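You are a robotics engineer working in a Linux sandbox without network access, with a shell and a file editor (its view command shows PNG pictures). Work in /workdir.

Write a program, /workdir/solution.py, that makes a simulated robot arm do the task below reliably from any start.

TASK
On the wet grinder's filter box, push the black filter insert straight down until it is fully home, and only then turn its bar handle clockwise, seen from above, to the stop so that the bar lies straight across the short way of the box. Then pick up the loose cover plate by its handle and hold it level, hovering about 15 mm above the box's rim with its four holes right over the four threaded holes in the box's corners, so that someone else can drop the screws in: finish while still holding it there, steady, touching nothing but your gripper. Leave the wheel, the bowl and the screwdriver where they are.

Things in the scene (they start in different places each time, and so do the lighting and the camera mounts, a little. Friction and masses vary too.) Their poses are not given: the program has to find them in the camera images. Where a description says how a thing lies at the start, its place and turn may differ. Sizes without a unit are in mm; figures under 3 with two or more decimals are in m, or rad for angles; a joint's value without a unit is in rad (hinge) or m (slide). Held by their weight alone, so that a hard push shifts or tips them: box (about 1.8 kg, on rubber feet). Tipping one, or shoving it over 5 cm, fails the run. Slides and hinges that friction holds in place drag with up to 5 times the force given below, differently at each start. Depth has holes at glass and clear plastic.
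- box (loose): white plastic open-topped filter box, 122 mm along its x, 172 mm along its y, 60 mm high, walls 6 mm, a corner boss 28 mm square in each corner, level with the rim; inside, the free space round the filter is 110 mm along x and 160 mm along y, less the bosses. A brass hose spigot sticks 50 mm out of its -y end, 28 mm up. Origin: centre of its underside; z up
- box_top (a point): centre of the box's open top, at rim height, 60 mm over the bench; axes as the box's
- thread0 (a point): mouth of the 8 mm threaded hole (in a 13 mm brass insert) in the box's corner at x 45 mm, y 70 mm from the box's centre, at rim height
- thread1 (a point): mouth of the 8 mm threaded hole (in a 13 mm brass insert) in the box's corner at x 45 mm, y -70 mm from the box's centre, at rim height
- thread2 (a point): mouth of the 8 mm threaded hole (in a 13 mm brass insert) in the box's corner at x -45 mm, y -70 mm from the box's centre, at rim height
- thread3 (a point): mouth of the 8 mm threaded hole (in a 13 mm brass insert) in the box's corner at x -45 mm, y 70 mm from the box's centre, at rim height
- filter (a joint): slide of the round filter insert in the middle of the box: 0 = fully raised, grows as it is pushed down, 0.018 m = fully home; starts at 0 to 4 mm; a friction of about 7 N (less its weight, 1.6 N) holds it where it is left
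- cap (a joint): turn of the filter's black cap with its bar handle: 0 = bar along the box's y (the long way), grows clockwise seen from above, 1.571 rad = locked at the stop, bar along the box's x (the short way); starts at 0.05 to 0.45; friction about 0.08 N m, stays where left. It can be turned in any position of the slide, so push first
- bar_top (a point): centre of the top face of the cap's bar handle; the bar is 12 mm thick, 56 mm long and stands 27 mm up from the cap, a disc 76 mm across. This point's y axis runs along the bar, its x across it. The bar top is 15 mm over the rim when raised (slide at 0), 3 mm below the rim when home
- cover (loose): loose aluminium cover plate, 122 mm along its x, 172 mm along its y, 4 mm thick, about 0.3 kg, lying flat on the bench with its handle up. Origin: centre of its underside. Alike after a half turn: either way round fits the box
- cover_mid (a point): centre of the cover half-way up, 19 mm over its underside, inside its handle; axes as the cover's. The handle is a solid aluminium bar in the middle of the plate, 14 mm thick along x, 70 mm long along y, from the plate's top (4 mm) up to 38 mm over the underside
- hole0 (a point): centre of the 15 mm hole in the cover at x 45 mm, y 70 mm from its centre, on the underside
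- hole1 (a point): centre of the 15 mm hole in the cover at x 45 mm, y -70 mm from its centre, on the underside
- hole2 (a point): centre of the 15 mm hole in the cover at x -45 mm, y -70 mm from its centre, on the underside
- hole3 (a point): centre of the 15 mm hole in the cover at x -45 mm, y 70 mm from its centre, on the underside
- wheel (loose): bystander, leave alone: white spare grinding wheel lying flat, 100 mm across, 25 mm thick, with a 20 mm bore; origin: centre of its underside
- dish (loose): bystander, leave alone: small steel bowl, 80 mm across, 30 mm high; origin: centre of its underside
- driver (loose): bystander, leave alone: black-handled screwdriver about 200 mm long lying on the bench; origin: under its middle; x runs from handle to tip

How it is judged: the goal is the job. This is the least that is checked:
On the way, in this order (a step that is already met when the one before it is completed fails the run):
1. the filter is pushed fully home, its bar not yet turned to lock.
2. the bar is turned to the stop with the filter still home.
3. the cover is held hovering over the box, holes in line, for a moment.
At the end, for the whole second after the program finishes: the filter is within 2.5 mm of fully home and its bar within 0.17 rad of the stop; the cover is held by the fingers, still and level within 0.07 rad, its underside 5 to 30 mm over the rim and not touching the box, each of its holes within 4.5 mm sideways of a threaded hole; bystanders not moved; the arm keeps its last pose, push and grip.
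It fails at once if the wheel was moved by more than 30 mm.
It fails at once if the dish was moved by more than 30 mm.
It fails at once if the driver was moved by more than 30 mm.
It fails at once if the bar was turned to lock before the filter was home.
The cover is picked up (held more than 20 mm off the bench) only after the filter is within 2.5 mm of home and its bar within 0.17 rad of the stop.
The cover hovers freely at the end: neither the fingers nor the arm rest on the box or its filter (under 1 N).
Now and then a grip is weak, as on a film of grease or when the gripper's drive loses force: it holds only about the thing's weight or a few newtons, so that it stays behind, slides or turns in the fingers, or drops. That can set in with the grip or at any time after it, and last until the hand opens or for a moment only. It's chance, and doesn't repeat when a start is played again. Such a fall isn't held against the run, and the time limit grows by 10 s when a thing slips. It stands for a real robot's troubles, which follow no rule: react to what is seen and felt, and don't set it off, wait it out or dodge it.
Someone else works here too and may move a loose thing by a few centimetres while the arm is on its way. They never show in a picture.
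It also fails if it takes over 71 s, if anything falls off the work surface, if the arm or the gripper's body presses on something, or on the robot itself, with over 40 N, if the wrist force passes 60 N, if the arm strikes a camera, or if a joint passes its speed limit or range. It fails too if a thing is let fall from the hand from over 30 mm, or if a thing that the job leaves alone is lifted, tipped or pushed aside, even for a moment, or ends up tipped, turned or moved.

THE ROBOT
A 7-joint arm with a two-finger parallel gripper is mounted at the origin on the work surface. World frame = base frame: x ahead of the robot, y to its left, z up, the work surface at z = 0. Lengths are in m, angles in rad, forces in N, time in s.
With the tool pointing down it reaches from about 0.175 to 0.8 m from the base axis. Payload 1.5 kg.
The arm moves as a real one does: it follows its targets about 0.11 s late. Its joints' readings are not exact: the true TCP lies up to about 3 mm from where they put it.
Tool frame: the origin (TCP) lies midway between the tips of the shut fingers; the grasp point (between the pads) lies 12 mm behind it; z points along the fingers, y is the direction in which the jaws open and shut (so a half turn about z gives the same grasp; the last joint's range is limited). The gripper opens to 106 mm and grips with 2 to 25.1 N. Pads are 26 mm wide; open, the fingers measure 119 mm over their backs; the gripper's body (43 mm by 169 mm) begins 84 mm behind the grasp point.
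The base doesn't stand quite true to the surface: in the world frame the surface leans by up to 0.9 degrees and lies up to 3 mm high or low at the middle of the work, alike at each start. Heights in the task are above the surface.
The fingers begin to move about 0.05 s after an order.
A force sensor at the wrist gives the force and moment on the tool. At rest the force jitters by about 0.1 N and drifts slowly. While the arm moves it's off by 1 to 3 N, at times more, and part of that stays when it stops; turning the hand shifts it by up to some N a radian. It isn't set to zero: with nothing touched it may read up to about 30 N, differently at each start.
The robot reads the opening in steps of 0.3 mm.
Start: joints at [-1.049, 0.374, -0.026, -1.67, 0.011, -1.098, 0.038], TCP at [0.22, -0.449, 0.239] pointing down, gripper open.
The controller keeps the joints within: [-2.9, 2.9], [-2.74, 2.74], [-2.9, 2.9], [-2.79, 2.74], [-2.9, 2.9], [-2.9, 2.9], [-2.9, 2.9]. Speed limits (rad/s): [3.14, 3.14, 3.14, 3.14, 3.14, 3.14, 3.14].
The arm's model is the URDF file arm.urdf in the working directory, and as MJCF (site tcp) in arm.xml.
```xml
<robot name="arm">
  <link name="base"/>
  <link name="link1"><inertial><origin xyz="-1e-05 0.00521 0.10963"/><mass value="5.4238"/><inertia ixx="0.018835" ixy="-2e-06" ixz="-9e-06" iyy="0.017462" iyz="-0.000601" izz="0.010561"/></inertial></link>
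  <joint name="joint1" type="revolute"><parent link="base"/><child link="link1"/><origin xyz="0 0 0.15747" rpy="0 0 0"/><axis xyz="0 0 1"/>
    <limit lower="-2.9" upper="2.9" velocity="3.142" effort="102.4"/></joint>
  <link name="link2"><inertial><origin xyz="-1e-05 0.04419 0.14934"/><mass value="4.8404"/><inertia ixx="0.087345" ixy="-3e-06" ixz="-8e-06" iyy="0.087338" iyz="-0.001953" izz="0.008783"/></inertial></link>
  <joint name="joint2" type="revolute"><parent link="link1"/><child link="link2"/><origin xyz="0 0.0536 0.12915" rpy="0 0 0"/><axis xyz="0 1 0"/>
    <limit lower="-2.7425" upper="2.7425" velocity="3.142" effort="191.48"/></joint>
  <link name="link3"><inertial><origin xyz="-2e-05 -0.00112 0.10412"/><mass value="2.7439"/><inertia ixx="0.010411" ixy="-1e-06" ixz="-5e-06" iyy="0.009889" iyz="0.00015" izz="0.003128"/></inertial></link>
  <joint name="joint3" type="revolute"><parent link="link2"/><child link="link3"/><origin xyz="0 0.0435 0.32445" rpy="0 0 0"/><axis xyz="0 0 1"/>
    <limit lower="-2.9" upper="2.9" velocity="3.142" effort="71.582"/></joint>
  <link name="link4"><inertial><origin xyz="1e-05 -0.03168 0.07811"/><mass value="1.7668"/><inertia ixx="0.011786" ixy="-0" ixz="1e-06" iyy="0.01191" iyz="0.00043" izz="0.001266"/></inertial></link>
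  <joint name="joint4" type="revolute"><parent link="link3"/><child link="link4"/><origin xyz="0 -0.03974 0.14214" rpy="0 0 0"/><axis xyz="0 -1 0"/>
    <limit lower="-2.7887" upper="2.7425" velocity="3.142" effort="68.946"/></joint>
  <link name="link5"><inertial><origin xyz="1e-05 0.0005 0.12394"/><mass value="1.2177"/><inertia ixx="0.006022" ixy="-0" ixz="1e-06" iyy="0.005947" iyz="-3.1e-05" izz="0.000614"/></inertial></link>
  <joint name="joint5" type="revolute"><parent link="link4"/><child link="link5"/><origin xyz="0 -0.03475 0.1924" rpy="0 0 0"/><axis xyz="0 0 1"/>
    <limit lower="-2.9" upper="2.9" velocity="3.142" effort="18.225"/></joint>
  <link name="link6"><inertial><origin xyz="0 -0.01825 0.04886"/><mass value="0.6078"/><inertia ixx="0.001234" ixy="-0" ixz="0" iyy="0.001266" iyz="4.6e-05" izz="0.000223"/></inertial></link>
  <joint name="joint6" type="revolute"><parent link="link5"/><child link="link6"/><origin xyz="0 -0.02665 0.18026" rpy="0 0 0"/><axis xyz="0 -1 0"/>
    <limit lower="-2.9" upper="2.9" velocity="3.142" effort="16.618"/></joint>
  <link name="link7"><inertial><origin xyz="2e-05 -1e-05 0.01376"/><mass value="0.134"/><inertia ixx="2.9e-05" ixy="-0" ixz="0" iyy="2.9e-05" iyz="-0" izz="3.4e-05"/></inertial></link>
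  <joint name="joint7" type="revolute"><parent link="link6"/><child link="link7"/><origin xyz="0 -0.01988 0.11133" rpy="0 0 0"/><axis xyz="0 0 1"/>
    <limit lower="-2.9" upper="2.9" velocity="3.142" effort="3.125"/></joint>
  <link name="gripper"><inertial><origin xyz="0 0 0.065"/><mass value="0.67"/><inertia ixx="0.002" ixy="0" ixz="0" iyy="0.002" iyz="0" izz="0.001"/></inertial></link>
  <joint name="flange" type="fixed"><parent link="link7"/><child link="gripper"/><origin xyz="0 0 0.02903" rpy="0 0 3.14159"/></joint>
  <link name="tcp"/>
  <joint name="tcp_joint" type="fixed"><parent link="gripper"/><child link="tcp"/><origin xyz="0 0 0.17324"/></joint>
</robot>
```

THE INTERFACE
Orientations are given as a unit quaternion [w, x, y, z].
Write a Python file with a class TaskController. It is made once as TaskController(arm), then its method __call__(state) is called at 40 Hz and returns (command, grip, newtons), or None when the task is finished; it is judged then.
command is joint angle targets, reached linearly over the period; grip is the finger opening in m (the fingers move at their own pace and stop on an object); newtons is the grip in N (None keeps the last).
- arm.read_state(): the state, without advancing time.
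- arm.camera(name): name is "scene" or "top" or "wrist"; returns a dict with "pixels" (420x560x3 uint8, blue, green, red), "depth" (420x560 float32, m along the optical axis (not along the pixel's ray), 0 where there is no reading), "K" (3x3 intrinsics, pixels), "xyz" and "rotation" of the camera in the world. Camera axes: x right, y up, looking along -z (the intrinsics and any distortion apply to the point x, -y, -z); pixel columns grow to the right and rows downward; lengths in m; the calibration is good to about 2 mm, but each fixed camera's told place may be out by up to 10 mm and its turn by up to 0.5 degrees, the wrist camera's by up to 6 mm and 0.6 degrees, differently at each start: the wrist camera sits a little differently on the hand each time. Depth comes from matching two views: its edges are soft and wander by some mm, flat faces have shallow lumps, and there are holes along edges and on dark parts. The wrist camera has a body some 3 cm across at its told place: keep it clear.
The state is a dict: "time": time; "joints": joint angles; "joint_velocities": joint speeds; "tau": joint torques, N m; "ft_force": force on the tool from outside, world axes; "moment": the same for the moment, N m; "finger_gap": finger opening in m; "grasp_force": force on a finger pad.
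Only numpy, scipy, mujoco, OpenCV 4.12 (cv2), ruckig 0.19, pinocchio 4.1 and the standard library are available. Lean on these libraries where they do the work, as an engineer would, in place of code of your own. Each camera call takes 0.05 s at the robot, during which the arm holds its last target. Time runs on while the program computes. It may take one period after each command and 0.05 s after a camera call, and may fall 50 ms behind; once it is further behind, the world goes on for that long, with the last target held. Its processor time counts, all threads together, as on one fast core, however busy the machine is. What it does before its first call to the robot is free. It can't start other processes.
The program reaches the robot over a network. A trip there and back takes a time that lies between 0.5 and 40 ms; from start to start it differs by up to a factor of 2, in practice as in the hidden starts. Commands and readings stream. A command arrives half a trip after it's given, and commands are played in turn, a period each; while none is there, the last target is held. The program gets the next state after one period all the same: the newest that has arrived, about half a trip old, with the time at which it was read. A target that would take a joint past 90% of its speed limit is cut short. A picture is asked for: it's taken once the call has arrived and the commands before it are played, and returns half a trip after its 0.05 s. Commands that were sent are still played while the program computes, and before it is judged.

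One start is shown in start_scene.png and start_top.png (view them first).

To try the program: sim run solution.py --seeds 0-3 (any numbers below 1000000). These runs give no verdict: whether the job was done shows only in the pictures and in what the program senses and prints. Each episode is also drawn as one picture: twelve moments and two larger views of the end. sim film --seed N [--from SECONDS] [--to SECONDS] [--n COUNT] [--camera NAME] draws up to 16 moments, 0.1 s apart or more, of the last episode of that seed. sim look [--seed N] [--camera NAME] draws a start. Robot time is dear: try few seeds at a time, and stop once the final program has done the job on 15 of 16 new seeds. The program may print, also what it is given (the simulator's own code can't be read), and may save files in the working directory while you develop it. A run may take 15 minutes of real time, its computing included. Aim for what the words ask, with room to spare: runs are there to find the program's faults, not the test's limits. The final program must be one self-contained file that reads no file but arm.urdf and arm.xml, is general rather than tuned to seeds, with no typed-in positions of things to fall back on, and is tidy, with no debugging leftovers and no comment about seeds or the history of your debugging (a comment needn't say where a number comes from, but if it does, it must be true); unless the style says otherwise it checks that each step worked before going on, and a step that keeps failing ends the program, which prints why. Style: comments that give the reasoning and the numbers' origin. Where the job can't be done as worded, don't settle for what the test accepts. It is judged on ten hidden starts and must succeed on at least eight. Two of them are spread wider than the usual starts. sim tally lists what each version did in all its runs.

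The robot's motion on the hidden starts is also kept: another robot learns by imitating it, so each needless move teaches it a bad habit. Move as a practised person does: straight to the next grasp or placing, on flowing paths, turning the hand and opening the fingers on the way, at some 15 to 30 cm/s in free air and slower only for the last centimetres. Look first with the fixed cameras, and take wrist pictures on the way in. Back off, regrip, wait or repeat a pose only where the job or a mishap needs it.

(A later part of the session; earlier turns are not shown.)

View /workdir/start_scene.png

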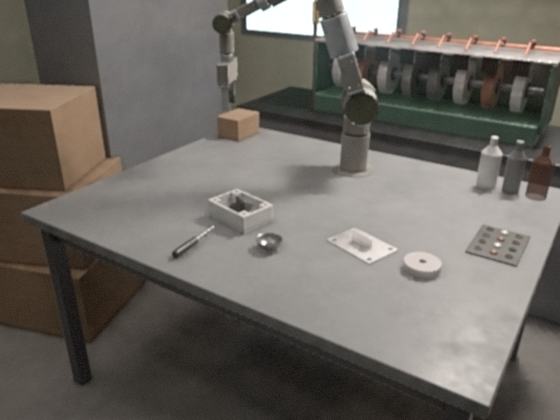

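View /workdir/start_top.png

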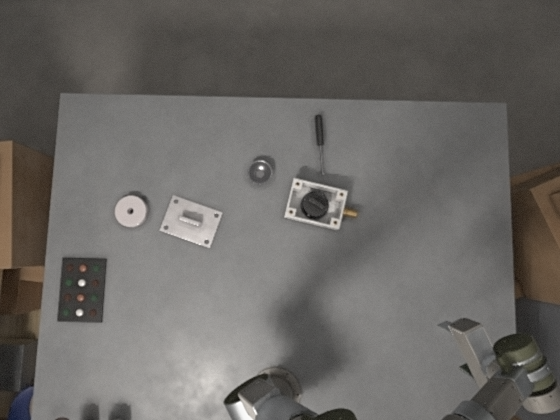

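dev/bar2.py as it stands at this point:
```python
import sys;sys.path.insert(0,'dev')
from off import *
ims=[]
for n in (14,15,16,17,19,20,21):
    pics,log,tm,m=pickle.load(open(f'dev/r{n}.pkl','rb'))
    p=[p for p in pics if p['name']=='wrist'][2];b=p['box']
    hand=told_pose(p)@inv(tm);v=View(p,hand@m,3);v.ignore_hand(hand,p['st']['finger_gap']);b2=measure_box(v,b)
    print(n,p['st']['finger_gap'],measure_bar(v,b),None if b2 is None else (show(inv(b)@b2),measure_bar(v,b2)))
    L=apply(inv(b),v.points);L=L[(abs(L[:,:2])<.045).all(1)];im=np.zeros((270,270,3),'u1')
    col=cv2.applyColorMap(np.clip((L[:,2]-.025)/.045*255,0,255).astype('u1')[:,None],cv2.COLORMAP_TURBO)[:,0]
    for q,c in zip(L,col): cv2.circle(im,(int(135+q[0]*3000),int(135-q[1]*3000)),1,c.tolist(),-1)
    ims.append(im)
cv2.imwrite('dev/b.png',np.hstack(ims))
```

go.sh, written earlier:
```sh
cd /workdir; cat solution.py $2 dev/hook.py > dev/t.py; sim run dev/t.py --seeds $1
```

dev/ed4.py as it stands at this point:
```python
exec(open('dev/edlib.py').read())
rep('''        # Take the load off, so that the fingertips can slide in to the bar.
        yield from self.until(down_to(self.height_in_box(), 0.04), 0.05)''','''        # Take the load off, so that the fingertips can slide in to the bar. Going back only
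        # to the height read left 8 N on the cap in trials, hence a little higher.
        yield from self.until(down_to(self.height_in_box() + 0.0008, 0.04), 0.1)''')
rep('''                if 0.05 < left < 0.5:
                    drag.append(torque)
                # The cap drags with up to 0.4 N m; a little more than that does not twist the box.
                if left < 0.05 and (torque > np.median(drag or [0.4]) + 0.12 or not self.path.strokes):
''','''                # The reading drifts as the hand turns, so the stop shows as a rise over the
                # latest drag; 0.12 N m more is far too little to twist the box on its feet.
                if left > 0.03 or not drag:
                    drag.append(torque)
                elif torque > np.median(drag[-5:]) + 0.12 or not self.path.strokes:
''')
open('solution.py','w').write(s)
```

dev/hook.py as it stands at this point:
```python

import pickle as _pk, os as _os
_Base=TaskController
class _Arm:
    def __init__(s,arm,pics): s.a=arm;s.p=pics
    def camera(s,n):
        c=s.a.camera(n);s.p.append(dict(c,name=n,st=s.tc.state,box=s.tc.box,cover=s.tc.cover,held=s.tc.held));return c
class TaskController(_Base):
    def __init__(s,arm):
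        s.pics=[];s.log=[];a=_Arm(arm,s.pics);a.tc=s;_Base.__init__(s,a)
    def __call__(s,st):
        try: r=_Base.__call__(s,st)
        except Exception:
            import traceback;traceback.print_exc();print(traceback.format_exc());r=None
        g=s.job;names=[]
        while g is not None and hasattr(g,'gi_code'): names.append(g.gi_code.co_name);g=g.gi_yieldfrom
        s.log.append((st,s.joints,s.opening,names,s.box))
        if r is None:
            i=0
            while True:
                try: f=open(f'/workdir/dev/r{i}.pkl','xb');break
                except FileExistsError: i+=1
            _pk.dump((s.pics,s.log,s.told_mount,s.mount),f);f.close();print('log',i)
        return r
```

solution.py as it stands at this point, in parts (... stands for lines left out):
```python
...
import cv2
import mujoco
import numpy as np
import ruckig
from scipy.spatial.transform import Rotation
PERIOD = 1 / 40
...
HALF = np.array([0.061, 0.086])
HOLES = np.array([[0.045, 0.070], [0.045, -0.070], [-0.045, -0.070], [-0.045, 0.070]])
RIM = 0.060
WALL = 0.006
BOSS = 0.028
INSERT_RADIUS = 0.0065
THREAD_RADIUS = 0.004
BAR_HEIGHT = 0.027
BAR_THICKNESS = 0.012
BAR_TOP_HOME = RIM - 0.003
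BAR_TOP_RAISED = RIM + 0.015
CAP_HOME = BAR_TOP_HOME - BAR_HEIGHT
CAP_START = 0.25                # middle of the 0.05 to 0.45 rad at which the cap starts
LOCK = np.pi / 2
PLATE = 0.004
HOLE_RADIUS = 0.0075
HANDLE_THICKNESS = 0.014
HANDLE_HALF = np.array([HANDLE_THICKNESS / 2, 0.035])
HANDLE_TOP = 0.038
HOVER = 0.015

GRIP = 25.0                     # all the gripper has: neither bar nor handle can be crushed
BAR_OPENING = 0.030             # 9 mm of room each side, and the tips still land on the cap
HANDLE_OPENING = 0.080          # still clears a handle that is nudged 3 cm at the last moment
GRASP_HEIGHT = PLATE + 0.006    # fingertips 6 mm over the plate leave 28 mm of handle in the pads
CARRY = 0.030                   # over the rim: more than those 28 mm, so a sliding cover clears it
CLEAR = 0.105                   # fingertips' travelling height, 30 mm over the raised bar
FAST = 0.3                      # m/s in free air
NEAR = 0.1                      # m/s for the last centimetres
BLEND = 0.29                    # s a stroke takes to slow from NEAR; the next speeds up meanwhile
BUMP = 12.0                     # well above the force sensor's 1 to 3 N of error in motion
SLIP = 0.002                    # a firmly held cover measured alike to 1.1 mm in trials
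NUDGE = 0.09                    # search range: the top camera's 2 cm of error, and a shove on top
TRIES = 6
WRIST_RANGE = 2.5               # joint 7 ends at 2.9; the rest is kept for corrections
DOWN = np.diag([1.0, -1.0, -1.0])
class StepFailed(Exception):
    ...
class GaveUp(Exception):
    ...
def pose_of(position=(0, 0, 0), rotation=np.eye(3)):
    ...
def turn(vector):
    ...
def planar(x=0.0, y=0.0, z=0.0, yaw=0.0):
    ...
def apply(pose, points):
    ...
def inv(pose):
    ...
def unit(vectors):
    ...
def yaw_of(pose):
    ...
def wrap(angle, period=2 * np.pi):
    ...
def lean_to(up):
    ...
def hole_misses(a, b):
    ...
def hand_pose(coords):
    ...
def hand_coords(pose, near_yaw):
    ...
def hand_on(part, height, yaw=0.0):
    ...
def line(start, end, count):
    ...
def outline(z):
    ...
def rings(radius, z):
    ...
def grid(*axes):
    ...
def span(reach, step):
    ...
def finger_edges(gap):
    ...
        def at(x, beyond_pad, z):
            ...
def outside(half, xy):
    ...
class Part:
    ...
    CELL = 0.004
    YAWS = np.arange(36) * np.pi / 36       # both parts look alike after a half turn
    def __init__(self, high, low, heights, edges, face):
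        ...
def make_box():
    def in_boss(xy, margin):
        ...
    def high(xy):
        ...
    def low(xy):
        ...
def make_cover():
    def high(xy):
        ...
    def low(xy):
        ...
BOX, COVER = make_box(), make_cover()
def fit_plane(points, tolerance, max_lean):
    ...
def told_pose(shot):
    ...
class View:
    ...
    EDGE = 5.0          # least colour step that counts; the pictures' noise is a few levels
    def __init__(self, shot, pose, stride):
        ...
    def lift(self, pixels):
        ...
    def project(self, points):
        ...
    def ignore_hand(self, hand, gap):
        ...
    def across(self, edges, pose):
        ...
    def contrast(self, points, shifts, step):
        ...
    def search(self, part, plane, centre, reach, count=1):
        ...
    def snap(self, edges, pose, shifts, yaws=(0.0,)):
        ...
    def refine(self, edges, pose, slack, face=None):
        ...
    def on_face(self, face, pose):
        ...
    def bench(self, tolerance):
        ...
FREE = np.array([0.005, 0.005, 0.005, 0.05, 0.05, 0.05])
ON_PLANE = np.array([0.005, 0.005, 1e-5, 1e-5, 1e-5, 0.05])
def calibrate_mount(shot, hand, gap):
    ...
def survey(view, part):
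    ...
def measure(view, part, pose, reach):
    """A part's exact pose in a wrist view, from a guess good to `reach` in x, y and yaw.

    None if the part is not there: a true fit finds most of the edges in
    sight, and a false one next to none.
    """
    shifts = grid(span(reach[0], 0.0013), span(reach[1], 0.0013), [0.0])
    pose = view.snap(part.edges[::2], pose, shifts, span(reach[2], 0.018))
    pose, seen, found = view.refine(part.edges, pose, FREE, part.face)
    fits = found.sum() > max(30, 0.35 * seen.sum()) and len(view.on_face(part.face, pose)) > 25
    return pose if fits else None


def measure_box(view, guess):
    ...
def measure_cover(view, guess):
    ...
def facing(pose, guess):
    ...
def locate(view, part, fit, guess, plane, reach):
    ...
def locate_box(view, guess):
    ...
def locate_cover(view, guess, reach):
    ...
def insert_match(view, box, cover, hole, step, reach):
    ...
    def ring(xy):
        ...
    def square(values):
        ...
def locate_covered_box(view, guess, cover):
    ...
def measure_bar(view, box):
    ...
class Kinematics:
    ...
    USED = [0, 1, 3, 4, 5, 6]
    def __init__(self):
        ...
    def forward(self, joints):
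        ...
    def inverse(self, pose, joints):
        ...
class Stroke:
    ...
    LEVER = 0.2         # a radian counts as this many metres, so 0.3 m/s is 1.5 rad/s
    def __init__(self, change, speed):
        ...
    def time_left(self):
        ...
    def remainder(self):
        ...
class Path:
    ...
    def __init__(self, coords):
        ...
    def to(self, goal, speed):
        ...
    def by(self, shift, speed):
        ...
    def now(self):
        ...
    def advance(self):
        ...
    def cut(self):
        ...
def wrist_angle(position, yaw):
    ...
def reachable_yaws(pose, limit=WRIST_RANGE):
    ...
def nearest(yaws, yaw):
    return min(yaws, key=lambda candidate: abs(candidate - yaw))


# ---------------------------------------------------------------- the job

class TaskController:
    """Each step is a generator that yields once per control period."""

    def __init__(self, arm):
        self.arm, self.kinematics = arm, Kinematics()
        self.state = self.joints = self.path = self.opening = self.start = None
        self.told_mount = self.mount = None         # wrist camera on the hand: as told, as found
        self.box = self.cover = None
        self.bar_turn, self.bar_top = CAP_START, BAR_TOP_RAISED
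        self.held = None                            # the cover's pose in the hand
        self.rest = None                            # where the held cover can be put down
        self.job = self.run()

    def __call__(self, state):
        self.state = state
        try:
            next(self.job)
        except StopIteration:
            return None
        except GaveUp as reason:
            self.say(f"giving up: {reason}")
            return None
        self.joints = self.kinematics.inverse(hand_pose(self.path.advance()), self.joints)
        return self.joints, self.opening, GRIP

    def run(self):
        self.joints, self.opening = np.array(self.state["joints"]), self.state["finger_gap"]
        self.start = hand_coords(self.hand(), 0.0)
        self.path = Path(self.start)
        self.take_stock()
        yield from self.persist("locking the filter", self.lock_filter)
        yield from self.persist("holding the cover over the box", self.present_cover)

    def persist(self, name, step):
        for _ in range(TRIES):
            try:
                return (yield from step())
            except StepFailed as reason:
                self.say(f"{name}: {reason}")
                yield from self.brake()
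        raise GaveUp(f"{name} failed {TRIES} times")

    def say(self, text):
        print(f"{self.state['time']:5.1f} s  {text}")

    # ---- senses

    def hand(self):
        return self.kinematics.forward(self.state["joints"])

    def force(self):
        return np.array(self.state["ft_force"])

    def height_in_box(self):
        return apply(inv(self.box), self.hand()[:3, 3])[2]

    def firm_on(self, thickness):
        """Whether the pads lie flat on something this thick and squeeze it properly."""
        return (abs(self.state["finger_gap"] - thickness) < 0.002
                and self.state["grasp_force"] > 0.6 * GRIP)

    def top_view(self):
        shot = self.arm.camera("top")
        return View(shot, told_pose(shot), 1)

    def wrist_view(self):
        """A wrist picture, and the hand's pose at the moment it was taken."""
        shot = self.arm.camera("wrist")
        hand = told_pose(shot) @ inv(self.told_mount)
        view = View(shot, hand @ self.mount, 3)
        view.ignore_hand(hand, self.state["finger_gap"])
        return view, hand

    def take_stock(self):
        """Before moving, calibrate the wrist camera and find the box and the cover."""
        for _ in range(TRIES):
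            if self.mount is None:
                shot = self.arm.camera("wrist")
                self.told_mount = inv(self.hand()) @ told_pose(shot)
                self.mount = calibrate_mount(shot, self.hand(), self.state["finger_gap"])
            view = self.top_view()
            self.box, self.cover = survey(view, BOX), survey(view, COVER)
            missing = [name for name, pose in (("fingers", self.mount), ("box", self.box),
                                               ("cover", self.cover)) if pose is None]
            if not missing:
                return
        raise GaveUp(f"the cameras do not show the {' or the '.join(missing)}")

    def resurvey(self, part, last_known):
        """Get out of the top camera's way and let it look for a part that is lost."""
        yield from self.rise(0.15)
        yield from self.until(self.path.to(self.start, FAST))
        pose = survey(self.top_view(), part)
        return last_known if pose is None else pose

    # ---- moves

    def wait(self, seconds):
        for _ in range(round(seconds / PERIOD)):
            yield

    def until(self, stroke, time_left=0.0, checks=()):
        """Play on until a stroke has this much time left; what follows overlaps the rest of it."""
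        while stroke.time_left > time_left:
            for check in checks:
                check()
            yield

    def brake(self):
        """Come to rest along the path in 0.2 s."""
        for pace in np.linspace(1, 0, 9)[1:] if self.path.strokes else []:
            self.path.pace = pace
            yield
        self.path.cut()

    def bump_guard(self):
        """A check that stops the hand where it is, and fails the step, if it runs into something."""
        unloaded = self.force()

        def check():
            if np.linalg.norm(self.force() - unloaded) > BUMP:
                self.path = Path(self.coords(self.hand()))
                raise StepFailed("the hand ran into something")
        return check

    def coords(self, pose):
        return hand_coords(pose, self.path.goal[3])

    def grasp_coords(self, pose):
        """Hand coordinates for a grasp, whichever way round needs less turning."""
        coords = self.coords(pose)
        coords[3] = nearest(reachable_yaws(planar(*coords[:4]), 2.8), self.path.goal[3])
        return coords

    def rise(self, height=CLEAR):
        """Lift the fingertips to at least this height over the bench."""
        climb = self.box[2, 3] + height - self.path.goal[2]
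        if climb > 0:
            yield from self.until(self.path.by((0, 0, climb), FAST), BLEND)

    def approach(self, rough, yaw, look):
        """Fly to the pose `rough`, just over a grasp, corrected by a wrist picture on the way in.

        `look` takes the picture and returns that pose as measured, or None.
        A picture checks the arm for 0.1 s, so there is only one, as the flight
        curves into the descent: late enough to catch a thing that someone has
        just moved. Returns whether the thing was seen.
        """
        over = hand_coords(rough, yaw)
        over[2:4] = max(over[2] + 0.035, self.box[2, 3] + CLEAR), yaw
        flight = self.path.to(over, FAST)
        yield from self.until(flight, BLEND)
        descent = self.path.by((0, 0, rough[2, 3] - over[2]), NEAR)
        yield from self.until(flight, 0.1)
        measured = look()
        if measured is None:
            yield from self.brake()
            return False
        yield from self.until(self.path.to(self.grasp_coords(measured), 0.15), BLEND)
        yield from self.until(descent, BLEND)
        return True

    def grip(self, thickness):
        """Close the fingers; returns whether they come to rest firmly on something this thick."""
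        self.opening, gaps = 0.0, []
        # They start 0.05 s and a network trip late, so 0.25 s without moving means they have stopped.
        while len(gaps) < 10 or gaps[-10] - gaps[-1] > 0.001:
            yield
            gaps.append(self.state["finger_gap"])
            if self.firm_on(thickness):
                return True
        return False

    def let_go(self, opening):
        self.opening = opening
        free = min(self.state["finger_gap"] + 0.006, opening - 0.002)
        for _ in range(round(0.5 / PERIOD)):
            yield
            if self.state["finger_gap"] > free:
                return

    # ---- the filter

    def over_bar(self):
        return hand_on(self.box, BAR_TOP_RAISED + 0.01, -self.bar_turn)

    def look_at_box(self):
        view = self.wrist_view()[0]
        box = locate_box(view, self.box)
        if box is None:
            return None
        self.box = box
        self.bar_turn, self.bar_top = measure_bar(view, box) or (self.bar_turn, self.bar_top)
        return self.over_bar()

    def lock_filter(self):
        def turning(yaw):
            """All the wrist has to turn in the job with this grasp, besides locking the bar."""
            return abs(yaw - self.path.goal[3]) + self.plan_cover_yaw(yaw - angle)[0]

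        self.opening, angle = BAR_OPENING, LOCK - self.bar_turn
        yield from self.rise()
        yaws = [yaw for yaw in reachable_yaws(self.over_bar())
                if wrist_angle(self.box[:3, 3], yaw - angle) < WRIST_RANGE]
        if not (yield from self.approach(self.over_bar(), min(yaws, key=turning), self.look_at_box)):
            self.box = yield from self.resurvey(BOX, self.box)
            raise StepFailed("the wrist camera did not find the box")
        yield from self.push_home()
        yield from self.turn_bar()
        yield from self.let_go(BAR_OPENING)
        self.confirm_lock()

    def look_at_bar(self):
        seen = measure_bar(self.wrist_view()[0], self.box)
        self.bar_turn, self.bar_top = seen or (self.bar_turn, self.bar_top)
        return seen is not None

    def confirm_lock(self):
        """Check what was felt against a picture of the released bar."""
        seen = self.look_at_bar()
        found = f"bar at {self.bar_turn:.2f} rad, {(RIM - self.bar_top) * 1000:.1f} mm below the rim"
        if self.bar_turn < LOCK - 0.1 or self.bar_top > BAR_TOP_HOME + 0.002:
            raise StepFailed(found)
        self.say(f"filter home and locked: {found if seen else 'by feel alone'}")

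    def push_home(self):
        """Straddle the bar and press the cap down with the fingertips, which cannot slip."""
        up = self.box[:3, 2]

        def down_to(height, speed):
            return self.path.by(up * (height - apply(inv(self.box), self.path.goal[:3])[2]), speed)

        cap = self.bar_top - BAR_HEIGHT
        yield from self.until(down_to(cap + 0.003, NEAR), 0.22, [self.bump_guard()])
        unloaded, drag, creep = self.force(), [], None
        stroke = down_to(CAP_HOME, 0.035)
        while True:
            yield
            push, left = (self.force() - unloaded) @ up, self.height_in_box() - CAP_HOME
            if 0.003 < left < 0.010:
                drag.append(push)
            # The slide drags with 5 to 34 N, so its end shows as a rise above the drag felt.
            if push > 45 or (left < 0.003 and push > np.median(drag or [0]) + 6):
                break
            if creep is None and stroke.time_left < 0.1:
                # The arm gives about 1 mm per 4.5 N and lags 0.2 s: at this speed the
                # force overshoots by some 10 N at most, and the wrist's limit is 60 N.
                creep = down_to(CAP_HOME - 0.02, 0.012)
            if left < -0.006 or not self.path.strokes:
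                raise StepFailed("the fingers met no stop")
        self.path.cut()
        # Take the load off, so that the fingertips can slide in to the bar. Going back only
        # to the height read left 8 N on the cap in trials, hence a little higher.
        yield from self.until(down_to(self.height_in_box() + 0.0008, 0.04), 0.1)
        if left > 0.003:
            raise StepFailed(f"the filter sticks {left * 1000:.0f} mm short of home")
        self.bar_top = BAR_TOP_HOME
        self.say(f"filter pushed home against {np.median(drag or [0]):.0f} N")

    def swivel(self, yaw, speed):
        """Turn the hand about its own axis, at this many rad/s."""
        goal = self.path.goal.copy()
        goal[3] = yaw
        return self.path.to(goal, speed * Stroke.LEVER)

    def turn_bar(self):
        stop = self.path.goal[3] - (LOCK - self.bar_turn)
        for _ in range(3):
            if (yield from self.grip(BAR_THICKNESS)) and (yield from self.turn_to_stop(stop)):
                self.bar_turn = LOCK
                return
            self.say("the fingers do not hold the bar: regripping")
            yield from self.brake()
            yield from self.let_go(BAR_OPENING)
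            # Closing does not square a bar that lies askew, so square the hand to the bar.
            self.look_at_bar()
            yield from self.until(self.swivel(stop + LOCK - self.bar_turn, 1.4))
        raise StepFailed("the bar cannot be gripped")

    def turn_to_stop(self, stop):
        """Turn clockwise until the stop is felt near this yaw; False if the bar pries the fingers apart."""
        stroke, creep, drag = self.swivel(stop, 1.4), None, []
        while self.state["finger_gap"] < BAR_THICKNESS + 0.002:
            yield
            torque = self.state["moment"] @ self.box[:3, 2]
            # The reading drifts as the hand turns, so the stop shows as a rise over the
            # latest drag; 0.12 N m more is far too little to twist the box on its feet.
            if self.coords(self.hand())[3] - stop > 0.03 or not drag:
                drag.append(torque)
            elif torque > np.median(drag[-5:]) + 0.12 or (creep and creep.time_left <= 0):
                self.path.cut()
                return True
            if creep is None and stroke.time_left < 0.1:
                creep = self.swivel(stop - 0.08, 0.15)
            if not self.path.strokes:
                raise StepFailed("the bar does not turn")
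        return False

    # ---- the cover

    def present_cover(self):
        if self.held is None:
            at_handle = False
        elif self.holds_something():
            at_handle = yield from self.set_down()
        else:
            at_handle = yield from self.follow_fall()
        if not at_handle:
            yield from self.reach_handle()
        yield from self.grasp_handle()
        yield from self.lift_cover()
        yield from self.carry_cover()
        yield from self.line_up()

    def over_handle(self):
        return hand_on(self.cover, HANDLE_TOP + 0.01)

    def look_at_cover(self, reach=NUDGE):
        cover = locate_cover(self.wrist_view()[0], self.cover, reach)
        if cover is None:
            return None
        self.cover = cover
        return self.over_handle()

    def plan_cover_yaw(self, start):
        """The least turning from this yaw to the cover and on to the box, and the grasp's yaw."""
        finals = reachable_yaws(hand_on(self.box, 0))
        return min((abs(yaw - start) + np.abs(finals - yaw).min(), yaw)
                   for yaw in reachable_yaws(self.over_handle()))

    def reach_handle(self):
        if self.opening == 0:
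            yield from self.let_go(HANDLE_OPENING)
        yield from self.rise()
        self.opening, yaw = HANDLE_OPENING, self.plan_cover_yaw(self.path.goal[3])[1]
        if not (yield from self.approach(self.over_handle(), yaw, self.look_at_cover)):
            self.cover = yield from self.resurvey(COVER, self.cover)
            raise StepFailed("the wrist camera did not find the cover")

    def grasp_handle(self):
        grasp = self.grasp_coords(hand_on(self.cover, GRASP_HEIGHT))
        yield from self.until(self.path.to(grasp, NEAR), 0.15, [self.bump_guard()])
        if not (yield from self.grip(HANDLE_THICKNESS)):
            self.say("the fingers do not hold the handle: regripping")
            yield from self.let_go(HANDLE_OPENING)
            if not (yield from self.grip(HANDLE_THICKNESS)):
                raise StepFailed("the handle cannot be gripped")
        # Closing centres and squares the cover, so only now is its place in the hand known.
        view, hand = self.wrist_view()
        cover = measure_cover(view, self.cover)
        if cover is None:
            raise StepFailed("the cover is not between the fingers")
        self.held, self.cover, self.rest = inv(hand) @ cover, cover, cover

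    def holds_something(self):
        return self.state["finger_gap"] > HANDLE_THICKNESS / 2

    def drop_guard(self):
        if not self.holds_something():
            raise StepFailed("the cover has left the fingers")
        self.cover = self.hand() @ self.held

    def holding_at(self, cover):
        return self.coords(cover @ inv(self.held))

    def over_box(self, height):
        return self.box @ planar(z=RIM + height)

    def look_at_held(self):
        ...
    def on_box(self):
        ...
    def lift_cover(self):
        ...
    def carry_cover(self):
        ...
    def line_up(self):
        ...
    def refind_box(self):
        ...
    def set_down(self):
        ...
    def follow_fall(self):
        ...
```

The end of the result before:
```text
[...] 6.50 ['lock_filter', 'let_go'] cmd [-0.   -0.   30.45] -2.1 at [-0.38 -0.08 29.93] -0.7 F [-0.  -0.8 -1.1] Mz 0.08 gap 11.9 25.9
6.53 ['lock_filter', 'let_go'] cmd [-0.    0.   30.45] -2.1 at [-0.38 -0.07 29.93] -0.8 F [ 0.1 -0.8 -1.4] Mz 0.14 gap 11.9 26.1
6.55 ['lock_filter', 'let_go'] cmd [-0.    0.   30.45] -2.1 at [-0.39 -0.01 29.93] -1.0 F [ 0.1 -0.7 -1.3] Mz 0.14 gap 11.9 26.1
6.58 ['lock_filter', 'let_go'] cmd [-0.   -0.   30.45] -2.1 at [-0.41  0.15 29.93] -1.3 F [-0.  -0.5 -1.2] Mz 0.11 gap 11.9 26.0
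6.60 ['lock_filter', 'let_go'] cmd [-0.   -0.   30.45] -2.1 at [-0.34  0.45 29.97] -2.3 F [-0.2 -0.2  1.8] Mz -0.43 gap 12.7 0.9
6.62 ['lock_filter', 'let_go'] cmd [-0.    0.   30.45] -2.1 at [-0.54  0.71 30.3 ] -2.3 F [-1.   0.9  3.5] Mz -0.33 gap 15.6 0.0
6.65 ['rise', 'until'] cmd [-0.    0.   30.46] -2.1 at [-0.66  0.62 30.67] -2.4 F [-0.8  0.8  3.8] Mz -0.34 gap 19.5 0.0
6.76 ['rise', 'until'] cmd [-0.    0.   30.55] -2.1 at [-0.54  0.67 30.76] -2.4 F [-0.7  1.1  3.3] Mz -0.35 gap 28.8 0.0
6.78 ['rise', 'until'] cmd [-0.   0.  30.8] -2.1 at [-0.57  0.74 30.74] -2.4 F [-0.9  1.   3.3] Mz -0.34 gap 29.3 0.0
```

```bash
cd /workdir; cat > dev/ed6.py <<'E'
exec(open('dev/edlib.py').read())
rep("len(view.on_face(part.face, pose)) > 25","len(view.on_face(part.face, pose)) > 10")
rep('''        view.ignore_hand(hand, self.state["finger_gap"])''','''        view.ignore_hand(hand, self.arm.read_state()["finger_gap"])''')
rep("BAR_OPENING = 0.030             # 9 mm of room each side, and the tips still land on the cap","BAR_OPENING = 0.034             # 11 mm of room each side, with the tips still over the cap")
rep("FAST = 0.3 ","""# Left to its own weight the box twisted on its feet at about 0.45 N m in a trial, hardly
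# more than the cap's drag. Pressing on it with this force nearly doubles its hold.
PRESS = 16.0
FAST = 0.3 """)
between("        yield from self.push_home()","    # ---- the cover",'''        stop = self.path.goal[3] - (LOCK - self.bar_turn)
        yield from self.until(self.down_to(self.bar_top - BAR_HEIGHT, NEAR), 0.1, [self.bump_guard()])
        for _ in range(3):
            unloaded = self.force()
            if (yield from self.grip(BAR_THICKNESS)):
                yield from self.push_home(unloaded)
                if (yield from self.turn_to_stop(stop, unloaded)):
                    yield from self.release_bar()
                    return (yield from self.confirm_lock())
            self.say("the fingers do not hold the bar: regripping")
            yield from self.brake()
            yield from self.release_bar()
            # Closing does not square a bar that lies askew, so square the hand to the bar.
            self.see_bar(self.wrist_view()[0])
            yield from self.until(self.swivel(stop + LOCK - self.bar_turn, 1.4))
        raise StepFailed("the bar cannot be gripped")

    def down_to(self, height, speed):
        """Move along the filter's axis to this height in the box."""
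        now = apply(inv(self.box), self.path.goal[:3])[2]
        return self.path.by(self.box[:3, 2] * (height - now), speed)

    def swivel(self, yaw, speed):
        """Turn the hand about its own axis, at this many rad/s."""
        goal = self.path.goal.copy()
        goal[3] = yaw
        return self.path.to(goal, speed * Stroke.LEVER)

    def push_home(self, unloaded):
        """Push the filter down until its stop is felt.

        The fingertips stand on the cap beside the bar, so the push does not depend on the grip.
        """
        # If the pads caught the bar with the tips just off the cap, the stop comes that much sooner.
        home = CAP_HOME + np.clip(self.height_in_box() - (self.bar_top - BAR_HEIGHT), 0, 0.002)
        stroke, creep, felt = self.down_to(home, 0.035), None, []
        while True:
            yield
            push, left = (self.force() - unloaded) @ self.box[:3, 2], self.height_in_box() - home
            if 0.003 < left < 0.010:
                felt.append(push)
            # The slide drags with 5 to 34 N, so its end shows as a rise above the drag felt.
            drag = np.median(felt or [0])
            if push > 43 or (left < 0.003 and push > drag + 6):
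                break
            if creep is None and stroke.time_left < 0.1:
                # The arm gives about 1 mm per 4.5 N and lags 0.2 s, so 12 mm/s overshoots by some
                # 10 N. A stiff slide leaves less room under the wrist's 60 N, and gets half that.
                creep = self.down_to(home - 0.02, 0.012 if push < 20 else 0.006)
            if left < -0.007 or not self.path.strokes:
                raise StepFailed("the fingers met no stop")
        self.path.cut()
        if left > 0.003:
            raise StepFailed(f"the filter sticks {left * 1000:.0f} mm short of home")
        self.bar_top = BAR_TOP_HOME
        self.say(f"filter home, felt at {push:.0f} N")

    def turn_to_stop(self, stop, unloaded):
        """Press and turn clockwise until the stop is felt near this yaw; False if the grip gives."""
        up = self.box[:3, 2]
        stroke, creep, drag = self.swivel(stop, 1.4), None, np.inf
        while self.state["finger_gap"] < BAR_THICKNESS + 0.002:
            yield
            # 0.4 mm/s per N settles the force in about half a second, slow enough for the arm's lag.
            self.path.goal[:3] += up * 0.0004 * PERIOD * ((self.force() - unloaded) @ up - PRESS)
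            torque, left = self.state["moment"] @ up, self.coords(self.hand())[3] - stop
            # The reading drifts as the hand turns, so the stop is a rise over the latest drag.
            if left < 0.1:
                drag = min(drag, torque)
            if creep is None and stroke.time_left < 0.1:
                creep = self.swivel(stop - 0.08, 0.15)
            if (left < 0.03 and torque > drag + 0.12) or not self.path.strokes:
                self.path.cut()
                self.bar_turn = LOCK - max(left, 0)
                return True
        return False

    def release_bar(self):
        """Take the load off and open: fingertips that open under load shove the hand aside."""
        eased = self.coords(self.hand() @ planar(z=-0.001))
        yield from self.until(self.path.to(eased, NEAR), 0.1)
        yield from self.let_go(BAR_OPENING)

    def confirm_lock(self):
        """Check the released bar against the box as it lies now, in case the box turned instead."""
        view = self.wrist_view()[0]
        box = measure_box(view, self.box)
        if box is not None:
            # So close a view shows too little of the rim to improve on its height and lean.
            shift = inv(self.box) @ box
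            self.box = self.box @ planar(*shift[:2, 3], yaw=yaw_of(shift))
            self.see_bar(view)
        else:
            yield from self.rise()
            yield from self.wait(BLEND)
            if self.look_at_box() is None:
                raise StepFailed("the box is not seen after the turn")
        found = f"bar at {self.bar_turn:.2f} rad, {(RIM - self.bar_top) * 1000:.1f} mm below the rim"
        if self.bar_turn < LOCK - 0.08 or self.bar_top > BAR_TOP_HOME + 0.002:
            raise StepFailed(found)
        self.say(f"filter locked: {found}")

''')
rep('''        self.bar_turn, self.bar_top = measure_bar(view, box) or (self.bar_turn, self.bar_top)
        return self.over_bar()
''','''        self.see_bar(view)
        return self.over_bar()

    def see_bar(self, view):
        """Depth can fail on the black bar; then what was last known or felt stands."""
        self.bar_turn, self.bar_top = measure_bar(view, self.box) or (self.bar_turn, self.bar_top)
''')
rep('''        self.opening, angle = BAR_OPENING, LOCK - self.bar_turn
''','''        if self.opening == 0:
            yield from self.release_bar()
        self.opening, angle = BAR_OPENING, LOCK - self.bar_turn
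''')
open('solution.py','w').write(s)
E
python3 dev/ed6.py; sed -i 's/    def camera(s,n):/    def read_state(s): return s.a.read_state()\n    def camera(s,n):/' dev/hook.py; export OMP_NUM_THREADS=1; python3 dev/bar2.py | cut -c1-200; bash dev/go.sh 13,15,18,19
```

```text
14 0.02244 (np.float64(1.578722509620916), np.float64(0.05630397007839131)) (array([ 0.12, -0.15, -0.23,  0.08,  0.4 ,  0.13]), (np.float64(1.580667987733289), np.float64(0.05652993397632119)))
15 0.02244 (np.float64(1.578057653538505), np.float64(0.05626083341923001)) (array([-0.03,  0.3 , -0.5 , -0.  ,  0.34, -0.42]), (np.float64(1.577899469585894), np.float64(0.05674067191899918)))
16 0.019536 (np.float64(1.6140020243227697), np.float64(0.056395697271993256)) (array([ 0.34, -0.21, -0.08, -0.05, -0.41,  0.45]), (np.float64(1.6160180941651716), np.float64(0.056424161342333724)))
17 0.02244 (np.float64(1.5844288439797491), np.float64(0.05631277987211278)) (array([ 0.22, -0.09, -0.25,  0.05,  0.22, -0.09]), (np.float64(1.5853227827358047), np.float64(0.05654266128626914)))
19 0.019536 (np.float64(1.588579501603399), np.float64(0.056490741021235115)) (array([-0.41, -0.32, -0.02,  0.05,  0.1 ,  0.13]), (np.float64(1.5893997187626283), np.float64(0.056507389344183846)))
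20 0.019536 (np.float64(1.612756754055785), np.float64(0.05644707407715762)) (array([ 0.6 ,  0.24,  0.02, -0.73, -0.32,  0.16]), (np.float64(1.5987007050541417), np.float64(0.056398023366980014)))
21 0.020856000000000003 (np.float64(1.6478756136331496), np.float64(0.05618333270685176)) (array([ 2.88, -0.37,  0.28, -4.07, -0.52,  0.93]), (np.float64(1.5755382200059813), np.float64(0.055912322795
seed 13: ran (14.38 s, 0.16 s of it while the program computed)
  peaks (forces smoothed over 0.04 s; joint_speed as a share of its limit): {'wrist_N': 26.25, 'joint_speed': 0.57}; upsets: ['cover was moved 32 mm at 7.8 s']
  printed:
      4.3 s  filter home, felt at 17 N
      6.4 s  filter locked: bar at 1.57 rad, 3.8 mm below the rim
     12.9 s  cover held 15.2 mm over the rim, holes within 1.4 mm
    log 22
seed 15: ran (16.97 s, 0.11 s of it while the program computed)
  peaks (forces smoothed over 0.04 s; joint_speed as a share of its limit): {'wrist_N': 23.99, 'joint_speed': 0.45}
  printed:
      5.5 s  filter home, felt at 19 N
      7.6 s  filter locked: bar at 1.59 rad, 3.8 mm below the rim
     15.6 s  cover held 15.6 mm over the rim, holes within 1.4 mm
    log 24
seed 18: ran (14.76 s, 0.13 s of it while the program computed)
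  peaks (forces smoothed over 0.04 s; joint_speed as a share of its limit): {'wrist_N': 24.71, 'joint_speed': 0.45}; upsets: ['cover was moved 35 mm at 8.1 s']
  printed:
      4.4 s  filter home, felt at 18 N
      6.6 s  filter locked: bar at 1.57 rad, 3.7 mm below the rim
     13.4 s  cover held 15.6 mm over the rim, holes within 1.2 mm
    log 23
seed 19: ran (15.64 s, 0.12 s of it while the program computed)
  peaks (forces smoothed over 0.04 s; joint_speed as a share of its limit): {'wrist_N': 24.69, 'joint_speed': 0.45}
  printed:
      4.5 s  filter home, felt at 19 N
      6.5 s  filter locked: bar at 1.58 rad, 3.7 mm below the rim
     14.2 s  cover held 15.6 mm over the rim, holes within 0.4 mm
    log 25
seed 13 drawn, picture: /workdir/pics/film_35_13.png
seed 15 drawn, picture: /workdir/pics/film_35_15.png
seed 18 drawn, picture: /workdir/pics/film_35_18.png
seed 19 drawn, picture: /workdir/pics/film_35_19.png
4 run
```

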